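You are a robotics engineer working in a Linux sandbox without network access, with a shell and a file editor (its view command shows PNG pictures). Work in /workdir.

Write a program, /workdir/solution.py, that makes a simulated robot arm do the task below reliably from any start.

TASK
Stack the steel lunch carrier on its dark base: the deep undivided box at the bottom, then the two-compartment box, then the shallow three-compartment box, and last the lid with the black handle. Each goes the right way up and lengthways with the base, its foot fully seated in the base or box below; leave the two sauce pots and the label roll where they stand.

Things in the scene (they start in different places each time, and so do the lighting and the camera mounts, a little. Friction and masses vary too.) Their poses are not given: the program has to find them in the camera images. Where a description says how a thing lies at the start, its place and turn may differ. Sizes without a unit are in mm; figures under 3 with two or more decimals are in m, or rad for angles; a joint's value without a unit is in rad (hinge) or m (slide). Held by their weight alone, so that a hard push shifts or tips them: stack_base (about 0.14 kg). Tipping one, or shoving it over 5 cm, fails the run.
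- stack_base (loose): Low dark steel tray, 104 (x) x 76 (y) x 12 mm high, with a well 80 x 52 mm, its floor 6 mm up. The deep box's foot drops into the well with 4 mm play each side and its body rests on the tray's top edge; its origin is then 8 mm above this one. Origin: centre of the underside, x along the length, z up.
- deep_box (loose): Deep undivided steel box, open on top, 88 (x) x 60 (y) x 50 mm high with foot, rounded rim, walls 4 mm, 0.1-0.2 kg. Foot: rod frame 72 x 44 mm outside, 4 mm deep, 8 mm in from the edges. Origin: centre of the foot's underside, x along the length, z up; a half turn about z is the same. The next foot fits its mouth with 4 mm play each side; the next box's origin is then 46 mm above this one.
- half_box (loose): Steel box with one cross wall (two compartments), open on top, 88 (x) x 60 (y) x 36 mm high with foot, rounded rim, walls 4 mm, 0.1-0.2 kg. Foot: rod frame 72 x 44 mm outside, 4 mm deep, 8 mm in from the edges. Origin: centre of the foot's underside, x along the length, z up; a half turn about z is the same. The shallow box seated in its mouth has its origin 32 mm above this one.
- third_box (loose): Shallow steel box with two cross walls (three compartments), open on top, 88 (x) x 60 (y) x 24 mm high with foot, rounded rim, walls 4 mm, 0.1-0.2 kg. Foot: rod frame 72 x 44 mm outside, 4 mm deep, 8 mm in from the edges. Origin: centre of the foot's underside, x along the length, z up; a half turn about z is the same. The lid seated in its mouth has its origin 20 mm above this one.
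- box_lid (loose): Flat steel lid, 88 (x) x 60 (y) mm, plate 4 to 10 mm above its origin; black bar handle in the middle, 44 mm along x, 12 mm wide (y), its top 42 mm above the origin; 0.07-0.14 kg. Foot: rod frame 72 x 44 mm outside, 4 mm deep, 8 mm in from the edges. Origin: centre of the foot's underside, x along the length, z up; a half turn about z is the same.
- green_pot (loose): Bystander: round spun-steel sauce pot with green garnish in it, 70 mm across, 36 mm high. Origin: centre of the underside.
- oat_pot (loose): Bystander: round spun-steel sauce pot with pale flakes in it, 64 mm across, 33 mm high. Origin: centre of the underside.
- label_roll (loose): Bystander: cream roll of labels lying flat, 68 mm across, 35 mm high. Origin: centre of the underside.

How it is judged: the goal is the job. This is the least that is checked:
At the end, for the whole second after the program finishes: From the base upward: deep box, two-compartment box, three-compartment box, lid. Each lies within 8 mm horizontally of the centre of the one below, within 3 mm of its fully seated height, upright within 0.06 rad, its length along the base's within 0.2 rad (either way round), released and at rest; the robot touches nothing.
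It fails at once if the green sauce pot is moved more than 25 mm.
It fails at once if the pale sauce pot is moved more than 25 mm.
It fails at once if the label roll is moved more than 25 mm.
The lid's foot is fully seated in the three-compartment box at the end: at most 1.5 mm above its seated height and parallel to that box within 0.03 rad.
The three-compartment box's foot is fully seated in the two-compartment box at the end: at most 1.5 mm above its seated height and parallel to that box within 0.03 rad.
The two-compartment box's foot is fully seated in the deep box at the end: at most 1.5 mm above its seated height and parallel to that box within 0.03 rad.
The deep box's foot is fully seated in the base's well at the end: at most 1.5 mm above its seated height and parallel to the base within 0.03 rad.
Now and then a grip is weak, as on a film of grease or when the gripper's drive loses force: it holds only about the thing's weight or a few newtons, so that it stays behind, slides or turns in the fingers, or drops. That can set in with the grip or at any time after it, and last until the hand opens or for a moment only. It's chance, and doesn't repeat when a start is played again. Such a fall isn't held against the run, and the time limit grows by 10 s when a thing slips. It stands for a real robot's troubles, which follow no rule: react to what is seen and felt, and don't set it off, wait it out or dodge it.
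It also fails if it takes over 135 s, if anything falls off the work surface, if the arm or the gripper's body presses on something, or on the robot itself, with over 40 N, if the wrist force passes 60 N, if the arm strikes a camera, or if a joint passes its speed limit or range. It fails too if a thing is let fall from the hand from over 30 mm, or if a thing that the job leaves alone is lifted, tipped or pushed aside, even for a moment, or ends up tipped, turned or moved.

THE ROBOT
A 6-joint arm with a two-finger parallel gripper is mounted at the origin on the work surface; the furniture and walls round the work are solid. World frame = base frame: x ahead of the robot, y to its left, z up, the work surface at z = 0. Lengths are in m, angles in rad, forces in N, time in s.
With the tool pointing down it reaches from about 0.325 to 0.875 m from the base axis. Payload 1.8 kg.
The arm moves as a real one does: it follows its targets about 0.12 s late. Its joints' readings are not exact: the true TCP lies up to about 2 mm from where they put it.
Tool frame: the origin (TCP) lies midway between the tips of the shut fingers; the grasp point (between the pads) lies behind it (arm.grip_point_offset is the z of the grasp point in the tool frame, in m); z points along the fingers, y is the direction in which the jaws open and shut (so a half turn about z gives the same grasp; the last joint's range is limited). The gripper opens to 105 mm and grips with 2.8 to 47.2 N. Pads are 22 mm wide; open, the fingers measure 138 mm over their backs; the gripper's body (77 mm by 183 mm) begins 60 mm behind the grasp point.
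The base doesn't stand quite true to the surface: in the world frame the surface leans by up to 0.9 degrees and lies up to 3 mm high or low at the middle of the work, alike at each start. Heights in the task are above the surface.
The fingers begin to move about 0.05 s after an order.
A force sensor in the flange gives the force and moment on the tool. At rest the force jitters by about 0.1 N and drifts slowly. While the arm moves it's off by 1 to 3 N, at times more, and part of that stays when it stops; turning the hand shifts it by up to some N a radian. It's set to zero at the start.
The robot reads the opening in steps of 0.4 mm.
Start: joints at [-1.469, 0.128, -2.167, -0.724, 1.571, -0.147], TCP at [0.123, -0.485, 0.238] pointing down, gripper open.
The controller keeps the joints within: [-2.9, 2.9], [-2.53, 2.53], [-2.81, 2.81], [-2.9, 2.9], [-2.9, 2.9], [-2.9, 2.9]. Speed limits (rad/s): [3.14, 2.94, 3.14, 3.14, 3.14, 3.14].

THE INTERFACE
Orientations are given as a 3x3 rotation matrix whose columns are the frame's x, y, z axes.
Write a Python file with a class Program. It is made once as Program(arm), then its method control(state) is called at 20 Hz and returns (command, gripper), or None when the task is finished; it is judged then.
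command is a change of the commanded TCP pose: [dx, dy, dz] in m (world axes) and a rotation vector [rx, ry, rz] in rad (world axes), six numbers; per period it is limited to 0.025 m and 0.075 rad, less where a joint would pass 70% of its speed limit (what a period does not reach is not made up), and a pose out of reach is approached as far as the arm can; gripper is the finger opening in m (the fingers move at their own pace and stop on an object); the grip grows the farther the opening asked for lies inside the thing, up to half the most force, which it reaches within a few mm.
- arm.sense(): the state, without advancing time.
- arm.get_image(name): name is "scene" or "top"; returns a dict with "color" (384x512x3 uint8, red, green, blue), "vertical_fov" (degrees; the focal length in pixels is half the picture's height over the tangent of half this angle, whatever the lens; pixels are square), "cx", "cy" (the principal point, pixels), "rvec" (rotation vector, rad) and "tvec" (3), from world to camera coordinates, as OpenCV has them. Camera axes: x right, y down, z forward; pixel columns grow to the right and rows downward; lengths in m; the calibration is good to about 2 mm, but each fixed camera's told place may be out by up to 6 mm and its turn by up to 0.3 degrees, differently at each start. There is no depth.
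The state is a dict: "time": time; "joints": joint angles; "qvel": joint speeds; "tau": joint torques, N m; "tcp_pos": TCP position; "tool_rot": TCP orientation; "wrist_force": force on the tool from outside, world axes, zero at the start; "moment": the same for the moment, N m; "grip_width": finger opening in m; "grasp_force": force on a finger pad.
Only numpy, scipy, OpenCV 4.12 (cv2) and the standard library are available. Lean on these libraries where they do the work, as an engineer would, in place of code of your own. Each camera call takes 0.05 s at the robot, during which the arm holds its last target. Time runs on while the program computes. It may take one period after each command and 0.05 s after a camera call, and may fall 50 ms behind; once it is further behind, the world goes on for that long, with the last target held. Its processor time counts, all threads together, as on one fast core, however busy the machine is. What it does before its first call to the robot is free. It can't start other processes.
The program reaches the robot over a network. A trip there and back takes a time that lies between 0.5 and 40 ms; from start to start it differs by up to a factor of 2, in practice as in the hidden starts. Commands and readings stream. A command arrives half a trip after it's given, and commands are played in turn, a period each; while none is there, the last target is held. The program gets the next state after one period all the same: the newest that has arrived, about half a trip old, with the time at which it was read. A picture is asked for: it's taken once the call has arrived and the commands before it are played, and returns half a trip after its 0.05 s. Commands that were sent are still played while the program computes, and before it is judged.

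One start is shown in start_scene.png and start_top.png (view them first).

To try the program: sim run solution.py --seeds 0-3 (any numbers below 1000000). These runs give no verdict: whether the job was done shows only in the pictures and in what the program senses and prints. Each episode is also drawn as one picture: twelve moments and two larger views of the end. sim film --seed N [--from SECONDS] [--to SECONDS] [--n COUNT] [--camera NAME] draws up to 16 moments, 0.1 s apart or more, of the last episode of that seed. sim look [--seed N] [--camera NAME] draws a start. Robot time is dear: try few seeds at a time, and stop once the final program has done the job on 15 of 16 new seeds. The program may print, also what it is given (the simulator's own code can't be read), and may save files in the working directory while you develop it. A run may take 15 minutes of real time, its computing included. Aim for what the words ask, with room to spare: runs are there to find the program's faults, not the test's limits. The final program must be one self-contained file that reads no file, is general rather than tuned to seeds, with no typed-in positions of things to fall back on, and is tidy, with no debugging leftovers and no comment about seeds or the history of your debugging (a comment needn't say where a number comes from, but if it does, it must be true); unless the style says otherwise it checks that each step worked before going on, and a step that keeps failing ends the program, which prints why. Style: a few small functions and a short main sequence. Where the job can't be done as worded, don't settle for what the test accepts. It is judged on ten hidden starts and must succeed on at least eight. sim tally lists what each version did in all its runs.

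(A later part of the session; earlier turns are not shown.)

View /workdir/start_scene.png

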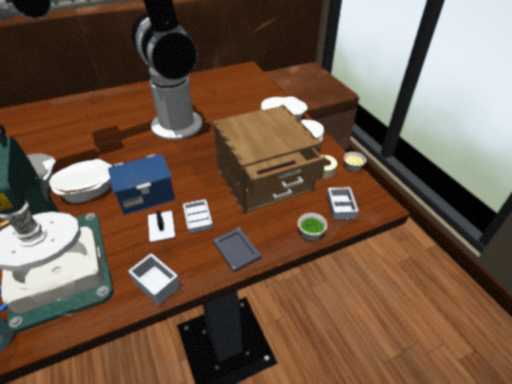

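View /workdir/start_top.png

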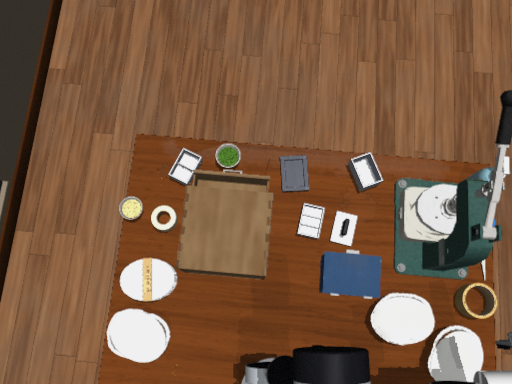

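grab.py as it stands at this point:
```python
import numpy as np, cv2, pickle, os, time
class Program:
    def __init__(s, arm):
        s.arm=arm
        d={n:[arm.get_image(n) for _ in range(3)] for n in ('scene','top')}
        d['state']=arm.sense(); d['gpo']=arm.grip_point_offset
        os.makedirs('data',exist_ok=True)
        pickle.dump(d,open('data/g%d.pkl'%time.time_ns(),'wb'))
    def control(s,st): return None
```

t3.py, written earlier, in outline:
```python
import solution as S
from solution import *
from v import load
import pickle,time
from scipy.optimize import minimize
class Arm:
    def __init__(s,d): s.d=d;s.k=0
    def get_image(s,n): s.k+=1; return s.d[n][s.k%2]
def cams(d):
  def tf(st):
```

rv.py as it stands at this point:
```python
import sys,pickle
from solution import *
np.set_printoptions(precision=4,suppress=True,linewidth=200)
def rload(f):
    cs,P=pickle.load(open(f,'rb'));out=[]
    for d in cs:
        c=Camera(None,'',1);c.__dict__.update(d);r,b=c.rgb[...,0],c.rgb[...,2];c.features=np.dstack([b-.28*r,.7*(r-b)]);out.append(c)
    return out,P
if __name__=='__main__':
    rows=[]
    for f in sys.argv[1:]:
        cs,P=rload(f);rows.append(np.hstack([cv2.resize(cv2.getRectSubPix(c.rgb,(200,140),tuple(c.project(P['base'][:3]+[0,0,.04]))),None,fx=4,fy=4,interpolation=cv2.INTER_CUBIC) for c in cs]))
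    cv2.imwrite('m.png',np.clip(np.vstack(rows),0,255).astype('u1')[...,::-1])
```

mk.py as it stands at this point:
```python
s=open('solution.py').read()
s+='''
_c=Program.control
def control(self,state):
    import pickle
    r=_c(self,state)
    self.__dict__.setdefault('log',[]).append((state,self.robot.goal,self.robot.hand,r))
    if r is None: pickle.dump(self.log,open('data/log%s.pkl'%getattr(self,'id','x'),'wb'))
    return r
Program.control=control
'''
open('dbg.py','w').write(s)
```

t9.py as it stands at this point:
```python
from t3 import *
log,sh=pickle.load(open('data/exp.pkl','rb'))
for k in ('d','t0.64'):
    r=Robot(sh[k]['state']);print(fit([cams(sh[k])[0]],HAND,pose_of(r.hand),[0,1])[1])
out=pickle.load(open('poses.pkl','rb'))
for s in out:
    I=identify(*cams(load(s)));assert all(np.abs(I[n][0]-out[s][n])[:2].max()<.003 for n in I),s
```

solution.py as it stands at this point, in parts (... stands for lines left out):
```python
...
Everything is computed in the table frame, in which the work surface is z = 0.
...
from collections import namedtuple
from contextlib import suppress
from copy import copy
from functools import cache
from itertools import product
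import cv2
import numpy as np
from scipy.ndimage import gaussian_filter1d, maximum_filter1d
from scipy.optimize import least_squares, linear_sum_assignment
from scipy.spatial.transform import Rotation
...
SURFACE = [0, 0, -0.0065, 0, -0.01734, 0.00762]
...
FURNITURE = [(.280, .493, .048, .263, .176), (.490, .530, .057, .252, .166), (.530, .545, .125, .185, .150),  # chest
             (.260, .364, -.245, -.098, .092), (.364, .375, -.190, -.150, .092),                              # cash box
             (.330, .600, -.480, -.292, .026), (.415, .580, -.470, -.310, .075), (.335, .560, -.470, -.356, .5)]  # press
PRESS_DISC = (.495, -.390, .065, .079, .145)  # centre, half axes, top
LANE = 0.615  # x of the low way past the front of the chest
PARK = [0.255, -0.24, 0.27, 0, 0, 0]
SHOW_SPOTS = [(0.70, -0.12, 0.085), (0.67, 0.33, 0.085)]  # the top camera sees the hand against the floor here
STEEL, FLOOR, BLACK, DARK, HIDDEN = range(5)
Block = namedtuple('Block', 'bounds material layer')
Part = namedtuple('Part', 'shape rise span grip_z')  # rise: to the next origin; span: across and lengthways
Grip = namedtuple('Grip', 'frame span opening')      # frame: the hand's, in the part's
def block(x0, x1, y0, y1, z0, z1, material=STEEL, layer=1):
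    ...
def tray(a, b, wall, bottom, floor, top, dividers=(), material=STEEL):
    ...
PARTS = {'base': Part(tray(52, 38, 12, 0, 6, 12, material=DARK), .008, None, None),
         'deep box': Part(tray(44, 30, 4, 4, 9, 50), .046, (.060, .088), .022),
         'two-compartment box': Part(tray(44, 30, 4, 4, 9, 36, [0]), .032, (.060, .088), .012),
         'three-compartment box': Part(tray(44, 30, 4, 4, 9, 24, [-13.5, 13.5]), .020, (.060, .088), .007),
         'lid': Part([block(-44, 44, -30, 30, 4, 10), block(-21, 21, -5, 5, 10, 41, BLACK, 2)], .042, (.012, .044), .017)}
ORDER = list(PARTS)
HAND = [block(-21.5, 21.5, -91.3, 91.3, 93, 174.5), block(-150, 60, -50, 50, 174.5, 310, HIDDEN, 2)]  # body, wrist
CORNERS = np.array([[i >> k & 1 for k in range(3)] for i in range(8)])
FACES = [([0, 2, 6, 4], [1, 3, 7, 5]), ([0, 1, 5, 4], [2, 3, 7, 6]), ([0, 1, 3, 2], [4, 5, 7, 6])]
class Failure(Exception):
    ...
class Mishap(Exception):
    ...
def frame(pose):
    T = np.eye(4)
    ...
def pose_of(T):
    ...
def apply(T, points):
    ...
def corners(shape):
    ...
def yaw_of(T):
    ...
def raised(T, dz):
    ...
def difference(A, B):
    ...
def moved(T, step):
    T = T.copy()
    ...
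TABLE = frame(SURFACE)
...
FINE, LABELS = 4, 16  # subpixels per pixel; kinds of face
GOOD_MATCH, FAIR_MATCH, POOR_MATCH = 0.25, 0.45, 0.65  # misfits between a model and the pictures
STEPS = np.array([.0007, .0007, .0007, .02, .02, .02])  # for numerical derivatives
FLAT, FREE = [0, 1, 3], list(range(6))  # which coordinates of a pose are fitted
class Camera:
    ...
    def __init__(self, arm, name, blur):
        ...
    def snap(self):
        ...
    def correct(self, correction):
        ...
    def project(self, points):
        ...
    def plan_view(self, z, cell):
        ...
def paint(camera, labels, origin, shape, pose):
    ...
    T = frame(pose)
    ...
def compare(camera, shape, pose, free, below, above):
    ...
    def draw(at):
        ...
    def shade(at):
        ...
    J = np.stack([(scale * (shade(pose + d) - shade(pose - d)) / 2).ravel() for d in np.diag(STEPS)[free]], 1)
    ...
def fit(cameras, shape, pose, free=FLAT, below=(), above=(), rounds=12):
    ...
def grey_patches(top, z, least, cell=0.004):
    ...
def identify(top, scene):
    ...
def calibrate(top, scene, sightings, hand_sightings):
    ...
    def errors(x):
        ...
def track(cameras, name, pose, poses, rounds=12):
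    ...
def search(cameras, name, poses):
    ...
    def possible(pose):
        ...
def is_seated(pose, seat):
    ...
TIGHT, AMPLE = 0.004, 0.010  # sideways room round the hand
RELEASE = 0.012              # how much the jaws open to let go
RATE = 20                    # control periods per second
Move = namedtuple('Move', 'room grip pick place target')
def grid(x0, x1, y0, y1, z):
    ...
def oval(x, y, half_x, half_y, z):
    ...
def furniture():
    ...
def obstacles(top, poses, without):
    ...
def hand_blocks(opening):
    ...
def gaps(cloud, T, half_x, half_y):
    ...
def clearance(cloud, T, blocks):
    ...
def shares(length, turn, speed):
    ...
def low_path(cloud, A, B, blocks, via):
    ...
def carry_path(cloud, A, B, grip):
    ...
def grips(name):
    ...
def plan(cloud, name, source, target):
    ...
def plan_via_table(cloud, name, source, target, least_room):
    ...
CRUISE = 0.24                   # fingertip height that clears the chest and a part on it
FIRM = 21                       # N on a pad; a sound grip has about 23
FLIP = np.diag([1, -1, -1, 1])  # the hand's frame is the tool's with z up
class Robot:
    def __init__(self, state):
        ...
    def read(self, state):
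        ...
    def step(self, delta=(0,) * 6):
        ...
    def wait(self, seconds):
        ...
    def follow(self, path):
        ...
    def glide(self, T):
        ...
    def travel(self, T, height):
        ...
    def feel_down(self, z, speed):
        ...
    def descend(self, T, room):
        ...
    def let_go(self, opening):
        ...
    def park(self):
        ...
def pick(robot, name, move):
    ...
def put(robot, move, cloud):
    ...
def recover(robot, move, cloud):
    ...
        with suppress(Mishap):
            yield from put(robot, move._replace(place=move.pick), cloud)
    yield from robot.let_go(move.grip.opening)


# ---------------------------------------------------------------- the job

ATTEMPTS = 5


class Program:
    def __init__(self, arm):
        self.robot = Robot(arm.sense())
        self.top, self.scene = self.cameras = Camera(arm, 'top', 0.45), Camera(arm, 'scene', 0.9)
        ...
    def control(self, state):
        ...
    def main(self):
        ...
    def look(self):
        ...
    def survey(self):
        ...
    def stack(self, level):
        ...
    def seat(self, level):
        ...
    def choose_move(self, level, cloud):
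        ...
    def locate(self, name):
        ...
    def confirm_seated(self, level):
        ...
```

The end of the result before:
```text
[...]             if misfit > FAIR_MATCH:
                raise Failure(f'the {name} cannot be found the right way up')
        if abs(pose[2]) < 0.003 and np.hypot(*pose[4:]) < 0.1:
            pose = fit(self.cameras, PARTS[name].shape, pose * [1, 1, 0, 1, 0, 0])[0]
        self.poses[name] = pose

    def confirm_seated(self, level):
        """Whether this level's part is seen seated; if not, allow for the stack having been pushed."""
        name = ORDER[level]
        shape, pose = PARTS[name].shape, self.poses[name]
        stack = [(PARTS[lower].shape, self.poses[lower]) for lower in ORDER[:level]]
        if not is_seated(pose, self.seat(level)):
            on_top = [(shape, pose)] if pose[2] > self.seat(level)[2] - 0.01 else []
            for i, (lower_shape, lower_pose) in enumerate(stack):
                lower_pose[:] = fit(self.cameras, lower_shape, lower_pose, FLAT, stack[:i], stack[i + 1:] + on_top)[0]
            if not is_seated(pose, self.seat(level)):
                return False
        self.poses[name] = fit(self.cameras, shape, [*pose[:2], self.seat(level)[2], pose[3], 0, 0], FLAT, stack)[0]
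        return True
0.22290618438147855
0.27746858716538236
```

```bash
cd /workdir; sim run solution.py --seeds 100-107
```

```text
seed 100: ran (66.06 s, 2.09 s of it while the program computed)
  peaks (forces smoothed over 0.04 s; joint_speed as a share of its limit): {'wrist_N': 7.93, 'joint_speed': 0.56}
  printed:
    The deep box is seated, 0.4 mm off centre.
    The two-compartment box is seated, 2.0 mm off centre.
    The three-compartment box is seated, 0.3 mm off centre.
    The lid is seated, 0.6 mm off centre.
    The carrier is stacked.
seed 101: ran (79.48 s, 2.0 s of it while the program computed)
  peaks (forces smoothed over 0.04 s; joint_speed as a share of its limit): {'wrist_N': 5.38, 'joint_speed': 0.53}
  printed:
    The deep box is seated, 2.7 mm off centre.
    The two-compartment box is seated, 1.7 mm off centre.
    The three-compartment box is seated, 1.0 mm off centre.
    The lid is seated, 1.6 mm off centre.
    The carrier is stacked.
seed 102: ran (76.74 s, 2.85 s of it while the program computed)
  peaks (forces smoothed over 0.04 s; joint_speed as a share of its limit): {'wrist_N': 6.03, 'joint_speed': 0.49}
  printed:
    The deep box is seated, 0.8 mm off centre.
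    The two-compartment box is seated, 0.8 mm off centre.
    The three-compartment box is seated, 1.0 mm off centre.
    The lid is seated, 1.8 mm off centre.
    The carrier is stacked.
seed 103: ran (65.21 s, 2.0 s of it while the program computed)
  peaks (forces smoothed over 0.04 s; joint_speed as a share of its limit): {'wrist_N': 6.84, 'joint_speed': 0.44}
  printed:
    The deep box is seated, 1.5 mm off centre.
    The two-compartment box is seated, 0.9 mm off centre.
    The three-compartment box is seated, 1.3 mm off centre.
    The lid is seated, 0.6 mm off centre.
    The carrier is stacked.
seed 104: ran (68.48 s, 1.93 s of it while the program computed)
  peaks (forces smoothed over 0.04 s; joint_speed as a share of its limit): {'wrist_N': 5.89, 'joint_speed': 0.59}
  printed:
    The deep box is seated, 2.4 mm off centre.
    The two-compartment box is seated, 0.9 mm off centre.
    The three-compartment box is seated, 1.4 mm off centre.
    The lid is seated, 1.1 mm off centre.
    The carrier is stacked.
seed 105: ran (66.83 s, 2.35 s of it while the program computed)
  peaks (forces smoothed over 0.04 s; joint_speed as a share of its limit): {'wrist_N': 6.18, 'joint_speed': 0.57}
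  printed:
    The deep box is seated, 1.9 mm off centre.
    The two-compartment box is seated, 1.3 mm off centre.
    The three-compartment box is seated, 0.6 mm off centre.
    The lid is seated, 1.9 mm off centre.
    The carrier is stacked.
seed 106: ran (77.23 s, 2.17 s of it while the program computed)
  peaks (forces smoothed over 0.04 s; joint_speed as a share of its limit): {'wrist_N': 6.33, 'joint_speed': 0.59}
  printed:
    The deep box is seated, 2.2 mm off centre.
    The two-compartment box is seated, 2.6 mm off centre.
    The three-compartment box is seated, 0.9 mm off centre.
    The lid is seated, 3.3 mm off centre.
    The carrier is stacked.
seed 107: ran (76.66 s, 2.44 s of it while the program computed)
  peaks (forces smoothed over 0.04 s; joint_speed as a share of its limit): {'wrist_N': 5.74, 'joint_speed': 0.58}
  printed:
    The deep box is seated, 1.6 mm off centre.
    The two-compartment box is seated, 1.7 mm off centre.
    The three-compartment box is seated, 1.9 mm off centre.
    The lid is seated, 2.7 mm off centre.
    The carrier is stacked.
seed 100 drawn, picture: /workdir/pics/film_86_100.png
seed 101 drawn, picture: /workdir/pics/film_86_101.png
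seed 102 drawn, picture: /workdir/pics/film_86_102.png
seed 103 drawn, picture: /workdir/pics/film_86_103.png
seed 104 drawn, picture: /workdir/pics/film_86_104.png
seed 105 drawn, picture: /workdir/pics/film_86_105.png
seed 106 drawn, picture: /workdir/pics/film_86_106.png
seed 107 drawn, picture: /workdir/pics/film_86_107.png
8 run
```

```bash
cd /workdir; sim run solution.py --seeds 108-115
```

```text
seed 108: ran (70.68 s, 3.08 s of it while the program computed)
  peaks (forces smoothed over 0.04 s; joint_speed as a share of its limit): {'wrist_N': 7.01, 'joint_speed': 0.47}
  printed:
    The deep box is seated, 2.3 mm off centre.
    The two-compartment box is seated, 0.4 mm off centre.
    The three-compartment box is seated, 1.6 mm off centre.
    The lid is seated, 0.6 mm off centre.
    The carrier is stacked.
seed 109: ran (64.58 s, 2.1 s of it while the program computed)
  peaks (forces smoothed over 0.04 s; joint_speed as a share of its limit): {'wrist_N': 7.01, 'joint_speed': 0.53}
  printed:
    The deep box is seated, 1.6 mm off centre.
    The two-compartment box is seated, 1.7 mm off centre.
    The three-compartment box is seated, 2.1 mm off centre.
    The lid is seated, 1.0 mm off centre.
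    The carrier is stacked.
seed 110: ran (98.36 s, 3.05 s of it while the program computed)
  peaks (forces smoothed over 0.04 s; joint_speed as a share of its limit): {'wrist_N': 6.34, 'joint_speed': 0.58}
  printed:
    The deep box is seated, 1.4 mm off centre.
    The two-compartment box is not seated yet.
    The two-compartment box is not seated yet.
    The two-compartment box is not seated yet.
    The two-compartment box is not seated yet.
    The two-compartment box is not seated yet.
    Stopped: the two-compartment box is not seated after 5 attempts.
seed 111: ran (67.67 s, 2.18 s of it while the program computed)
  peaks (forces smoothed over 0.04 s; joint_speed as a share of its limit): {'wrist_N': 5.89, 'joint_speed': 0.52}
  printed:
    The deep box is seated, 2.1 mm off centre.
    The two-compartment box is seated, 0.6 mm off centre.
    The three-compartment box is seated, 0.9 mm off centre.
    The lid is seated, 2.8 mm off centre.
    The carrier is stacked.
seed 112: ran (71.2 s, 2.29 s of it while the program computed)
  peaks (forces smoothed over 0.04 s; joint_speed as a share of its limit): {'wrist_N': 8.53, 'joint_speed': 0.53}
  printed:
    The deep box is seated, 1.9 mm off centre.
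    The two-compartment box is seated, 0.9 mm off centre.
    The three-compartment box is seated, 1.4 mm off centre.
    The lid is seated, 1.0 mm off centre.
    The carrier is stacked.
seed 113: ran (26.19 s, 2.24 s of it while the program computed)
  peaks (forces smoothed over 0.04 s; joint_speed as a share of its limit): {'wrist_N': 6.5, 'joint_speed': 0.45}
  printed:
    The deep box is seated, 0.4 mm off centre.
    Stopped: there is no room to grip and place the two-compartment box.
seed 114: ran (80.25 s, 2.44 s of it while the program computed)
  peaks (forces smoothed over 0.04 s; joint_speed as a share of its limit): {'wrist_N': 27.52, 'joint_speed': 0.5}
  printed:
    The deep box: the grip is weak.
    The deep box is not seated yet.
    The deep box is seated, 1.7 mm off centre.
    The two-compartment box is seated, 0.3 mm off centre.
    The three-compartment box is seated, 0.6 mm off centre.
    The lid is seated, 0.8 mm off centre.
    The carrier is stacked.
seed 115: ran (81.04 s, 1.94 s of it while the program computed)
  peaks (forces smoothed over 0.04 s; joint_speed as a share of its limit): {'wrist_N': 6.29, 'joint_speed': 0.56}
  printed:
    The deep box is seated, 2.3 mm off centre.
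    The two-compartment box is seated, 2.5 mm off centre.
    The three-compartment box is seated, 0.9 mm off centre.
    The lid is seated, 3.0 mm off centre.
    The carrier is stacked.
seed 108 drawn, picture: /workdir/pics/film_94_108.png
seed 109 drawn, picture: /workdir/pics/film_94_109.png
seed 110 drawn, picture: /workdir/pics/film_94_110.png
seed 111 drawn, picture: /workdir/pics/film_94_111.png
seed 112 drawn, picture: /workdir/pics/film_94_112.png
seed 113 drawn, picture: /workdir/pics/film_94_113.png
seed 114 drawn, picture: /workdir/pics/film_94_114.png
seed 115 drawn, picture: /workdir/pics/film_94_115.png
8 run
```

View /workdir/pics/film_94_110.png

View /workdir/pics/film_94_113.png

```bash
cd /workdir; sim film --seed 114 --from 13 --to 25 --n 16;  for s in 110 113 114; do sim run grab.py --seeds $s >/dev/null; mv data/g*.pkl data/s$s.pkl; done; cat > t10.py <<'E'
from t3 import *
import sys
for s in map(int,sys.argv[1:]):
    t,sc=cams(load(s));I=identify(t,sc);P=calibrate(t,sc,I,[(np.array([.7,y,.08]),)*2 for y in(-.1,.3)]);Q=dict(P)
    print(s,{k:v[[0,1,3]] for k,v in P.items()})
    for lo,n in zip(ORDER,ORDER[1:]):
        c=obstacles(t,Q,n);tg=Q[lo]+[0,0,PARTS[lo].rise,0,0,0];far=frame([.6,.8,0,0,0,0])
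        print(n,plan(c,n,frame(Q[n]),frame(tg)).room,plan(c,n,frame(Q[n]),far).room,plan(c,n,far,frame(tg)).room);Q[n]=tg
E
python3 t10.py 110 113 114
```

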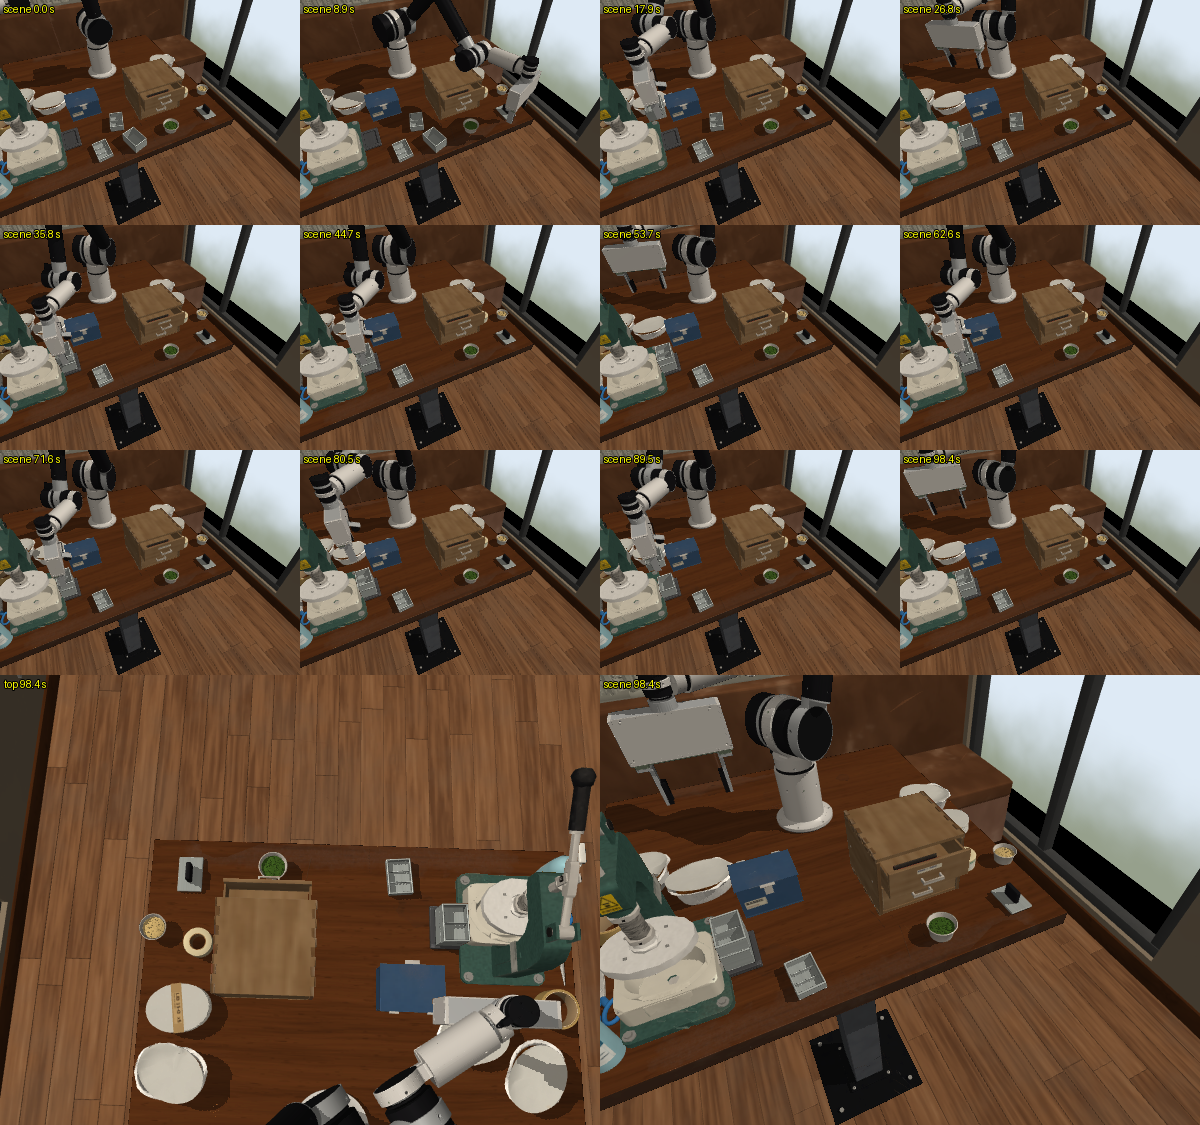

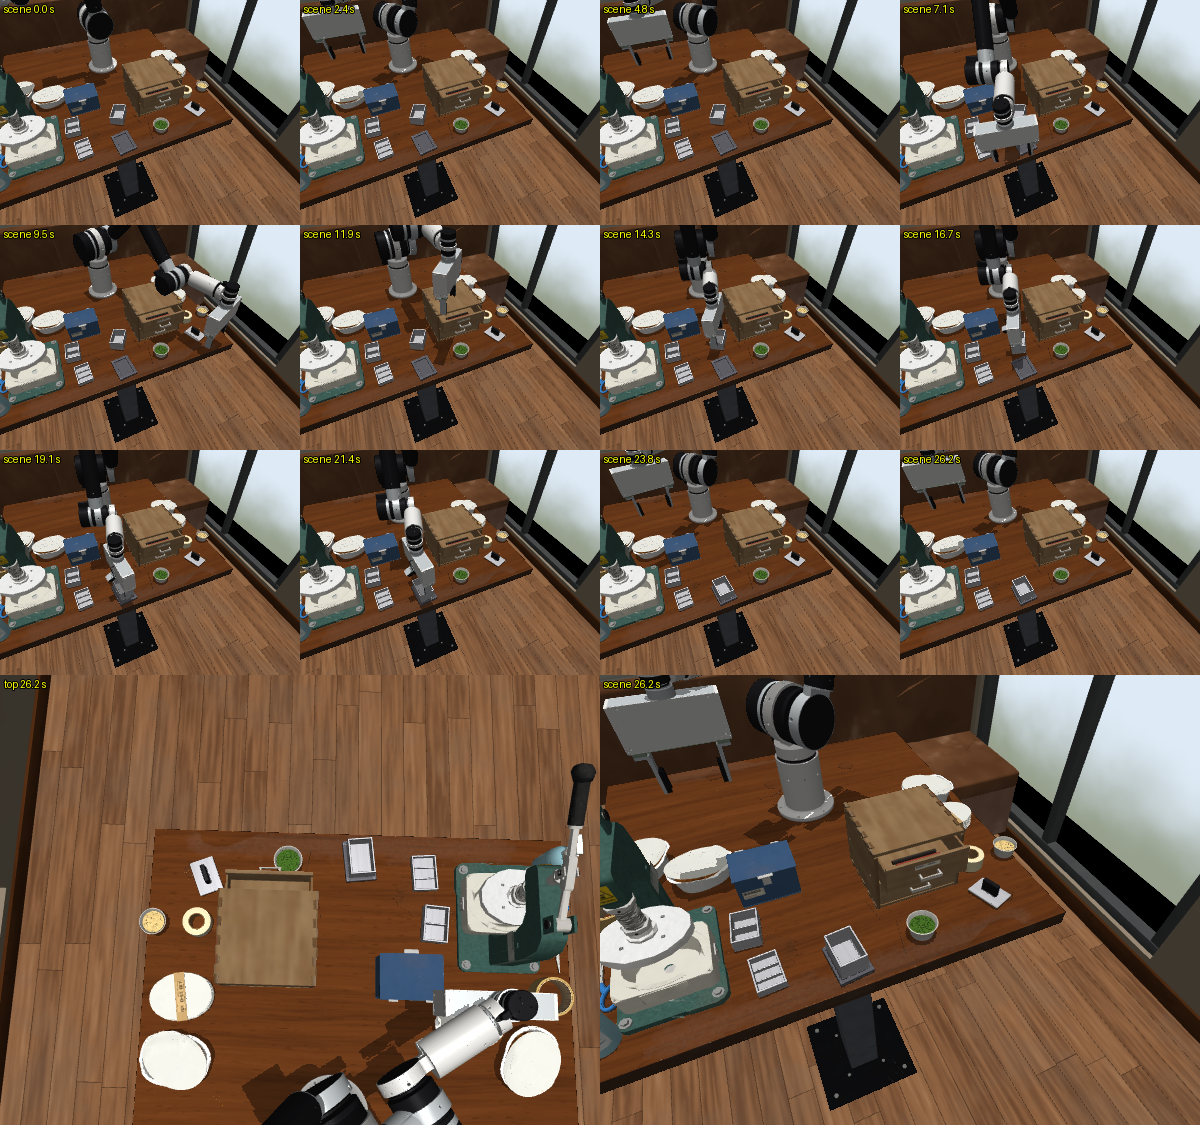

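```text
picture: /workdir/pics/part_2_114.png
110 {'base': array([ 0.455 , -0.2748, -0.003 ]), 'deep box': array([ 0.5924, -0.0234,  0.3071]), 'two-compartment box': array([ 0.4552, -0.059 , -0.2563]), 'three-compartment box': array([ 0.5763, -0.159 ,  0.088 ]), 'lid': array([0.5682, 0.3525, 0.0075])}
deep box 0.01 0.01 0.01
two-compartment box 0.01 0.01 0.01
three-compartment box 0.01 0.01 0.01
lid 0.01 0.01 0.01
113 {'base': array([ 0.606 , -0.0585,  0.1066]), 'deep box': array([ 0.4618, -0.0362, -0.4913]), 'two-compartment box': array([ 0.4493, -0.2418, -0.0816]), 'three-compartment box': array([ 0.577 , -0.2188,  0.0685]), 'lid': array([0.5558, 0.3182, 0.3773])}
deep box 0.01 0.01 0.01
two-compartment box -0.00883661085620105 -0.00883661085620105 0.01
three-compartment box 0.01 0.01 0.01
lid 0.01 0.01 0.01
114 {'base': array([ 0.5925, -0.2322,  0.2036]), 'deep box': array([ 0.5794, -0.1152,  0.0467]), 'two-compartment box': array([ 0.5639,  0.3861, -0.347 ]), 'three-compartment box': array([ 0.4476, -0.0876,  0.4104]), 'lid': array([ 0.4394, -0.2454, -0.3253])}
deep box 0.01 0.01 0.01
two-compartment box 0.01 0.01 0.01
three-compartment box 0.01 0.01 0.01
lid 0.01 0.01 0.01
```

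View /workdir/pics/part_2_114.png

```bash
cd /workdir; cat > mk.py <<'E'
s=open('solution.py').read()
s+='''
import pickle
_look,_seated,_feel=Program.look,is_seated,Robot.feel_down
def look(self):
    yield from _look(self)
    self.__dict__.setdefault('dumps',[]).append(([{k:v for k,v in c.__dict__.items() if k!='arm'} for c in self.cameras],{k:v.copy() for k,v in self.poses.items()}))
    if self.poses:
        self.id=getattr(self,'id','%d_%d'%tuple(1000*self.poses['base'][:2]));pickle.dump(self.dumps,open(f'data/d{self.id}.pkl','wb'))
def is_seated(p,s):
    print('  seat',((p-s)[:3]*1000).round(1),(p-s)[3:].round(3));return _seated(p,s)
def feel(self,z,speed):
    r=yield from _feel(self,z,speed)
    if r or speed<.01: print('  feel',r,speed,round(1000*(self.hand[2,3]-z),1),self.squeeze)
    return r
Program.look,Robot.feel_down=look,feel
'''
open('dbg.py','w').write(s)
E
python3 mk.py; sed -i 's/^ATTEMPTS = 5/ATTEMPTS = 2/' dbg.py; sim run dbg.py --seeds 110; ls data/d*
cat > t11.py <<'E'
from t3 import *
import glob
from rv import rload
# furniture seen with calibrated cameras
files=sorted(glob.glob('data/r*_1.pkl'));C=[rload(f)[0] for f in files]
rows=[]
for z in (.083,.087,.091):
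  r=[]
  for k in (0,1):
    x,y=np.meshgrid(np.arange(.42,.24,-.0005),np.arange(-.07,-.32,-.0005),indexing='ij');P=np.dstack([x,y,0*x+z])
    a=np.mean([cv2.remap(c[k].rgb,c[k].project(P).astype('f'),None,cv2.INTER_CUBIC) for c in C],0).clip(0,255).astype('u1').copy()
    a[112,::3]=a[::3,350]=(255,255,0);r.append(a)
  rows.append(np.vstack(r))
log,sh=pickle.load(open('data/exp.pkl','rb'));g=[]
for k,off in (('a',.06),('c',-.06),('park',.06)):
    c=cams(sh[k])[1];T=Robot(sh[k]['state']).hand;p=pose_of(T);p=fit([c],HAND,p,[0,1],rounds=25)[0] if k=='a' else p;T=frame(p);m=np.round(c.project(apply(T,np.array([0,off,.05]))))
    im=cv2.resize(cv2.getRectSubPix(c.rgb,(71,71),tuple(m)),(500,500),interpolation=cv2.INTER_CUBIC);im=(255*(im.clip(0,255)/255)**.6).astype('u1');sg=np.sign(off)
    for b,col in ((block(-21.5,21.5,sg*60,sg*91,71.5,93),(255,0,0)),(block(-11,11,sg*52.5,sg*69,0,71.5),(0,255,0))):
      for q in corners([b])[0]: cv2.circle(im,tuple(np.round((c.project(apply(T,q))-m+35.5)*500/71-.5).astype(int)),2,col,-1)
    g.append(im)
cv2.imwrite('m.png',np.vstack([np.hstack(rows)[:,:1500],np.hstack(g)])[...,::-1])
E
python3 t11.py
```

View /workdir/m.png

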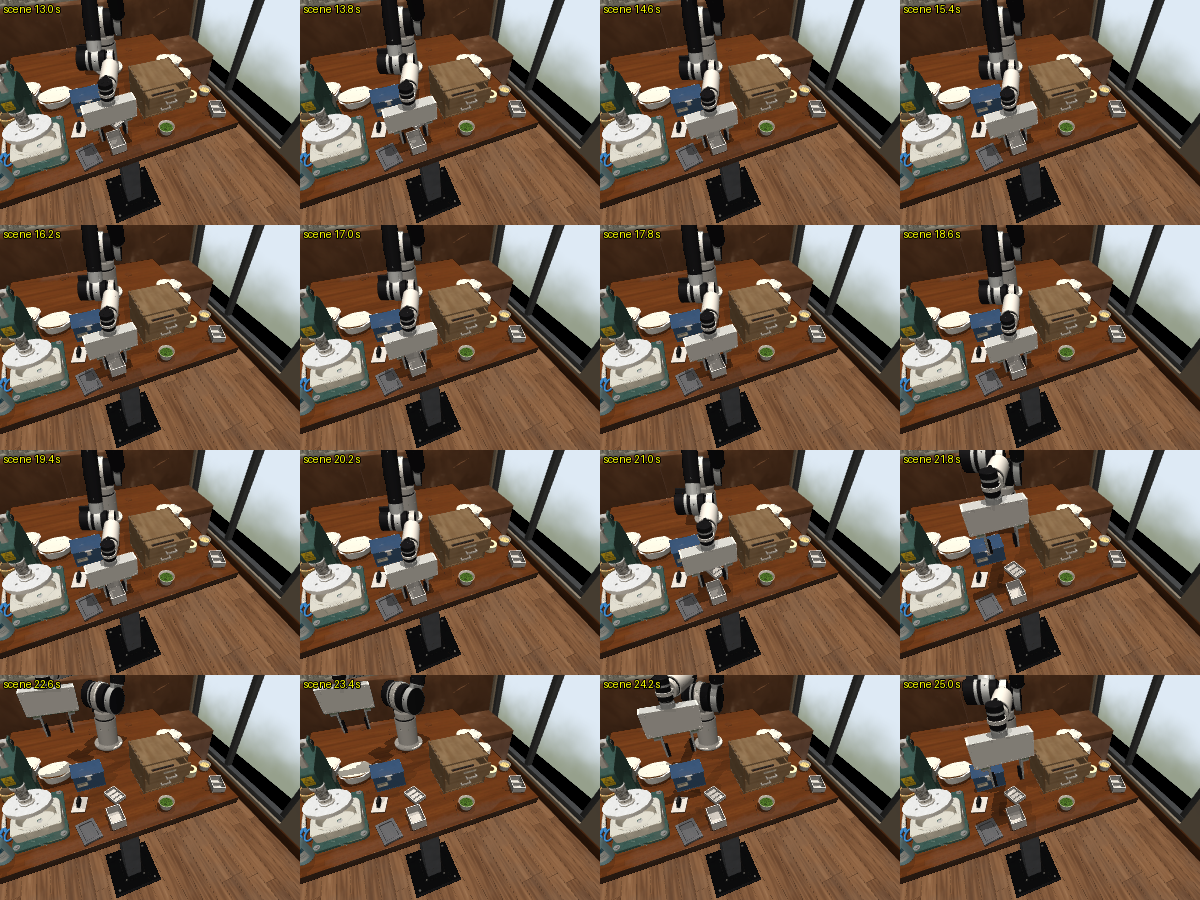

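```text
seed 110: ran (87.98 s, 3.03 s of it while the program computed)
  peaks (forces smoothed over 0.04 s; joint_speed as a share of its limit): {'wrist_N': 6.36, 'joint_speed': 0.58}
  printed:
      feel True 0.006 3.4 23.55567455291748
      seat [ 0.6 -1.8 -0.2] [-0.002 -0.019 -0.013]
    The deep box is seated, 1.4 mm off centre.
      feel True 0.006 3.8 23.5714852809906
      seat [-1.4 -4.5 -2.8] [-0.023  0.026 -0.072]
      seat [-0.2 -4.3 -2.8] [-0.026  0.026 -0.072]
    The two-compartment box is not seated yet.
      feel True 0.006 6.8 23.600223701214418
      seat [-0.3 -1.4 -2.2] [-0.033  0.026 -0.051]
    The two-compartment box is seated, 0.2 mm off centre.
      feel True 0.006 5.5 23.593704141676426
      seat [-1.  -2.6 -1.7] [-0.028  0.034 -0.029]
    The three-compartment box is seated, 1.8 mm off centre.
      feel True 0.006 5.4 23.610788583755493
      seat [ 0.3  0.4 -0.3] [-0.052 -0.019  0.042]
    The lid is seated, 0.1 mm off centre.
    The carrier is stacked.
seed 110 drawn, picture: /workdir/pics/film_98_110.png
1 run
data/d465_-272.pkl
```

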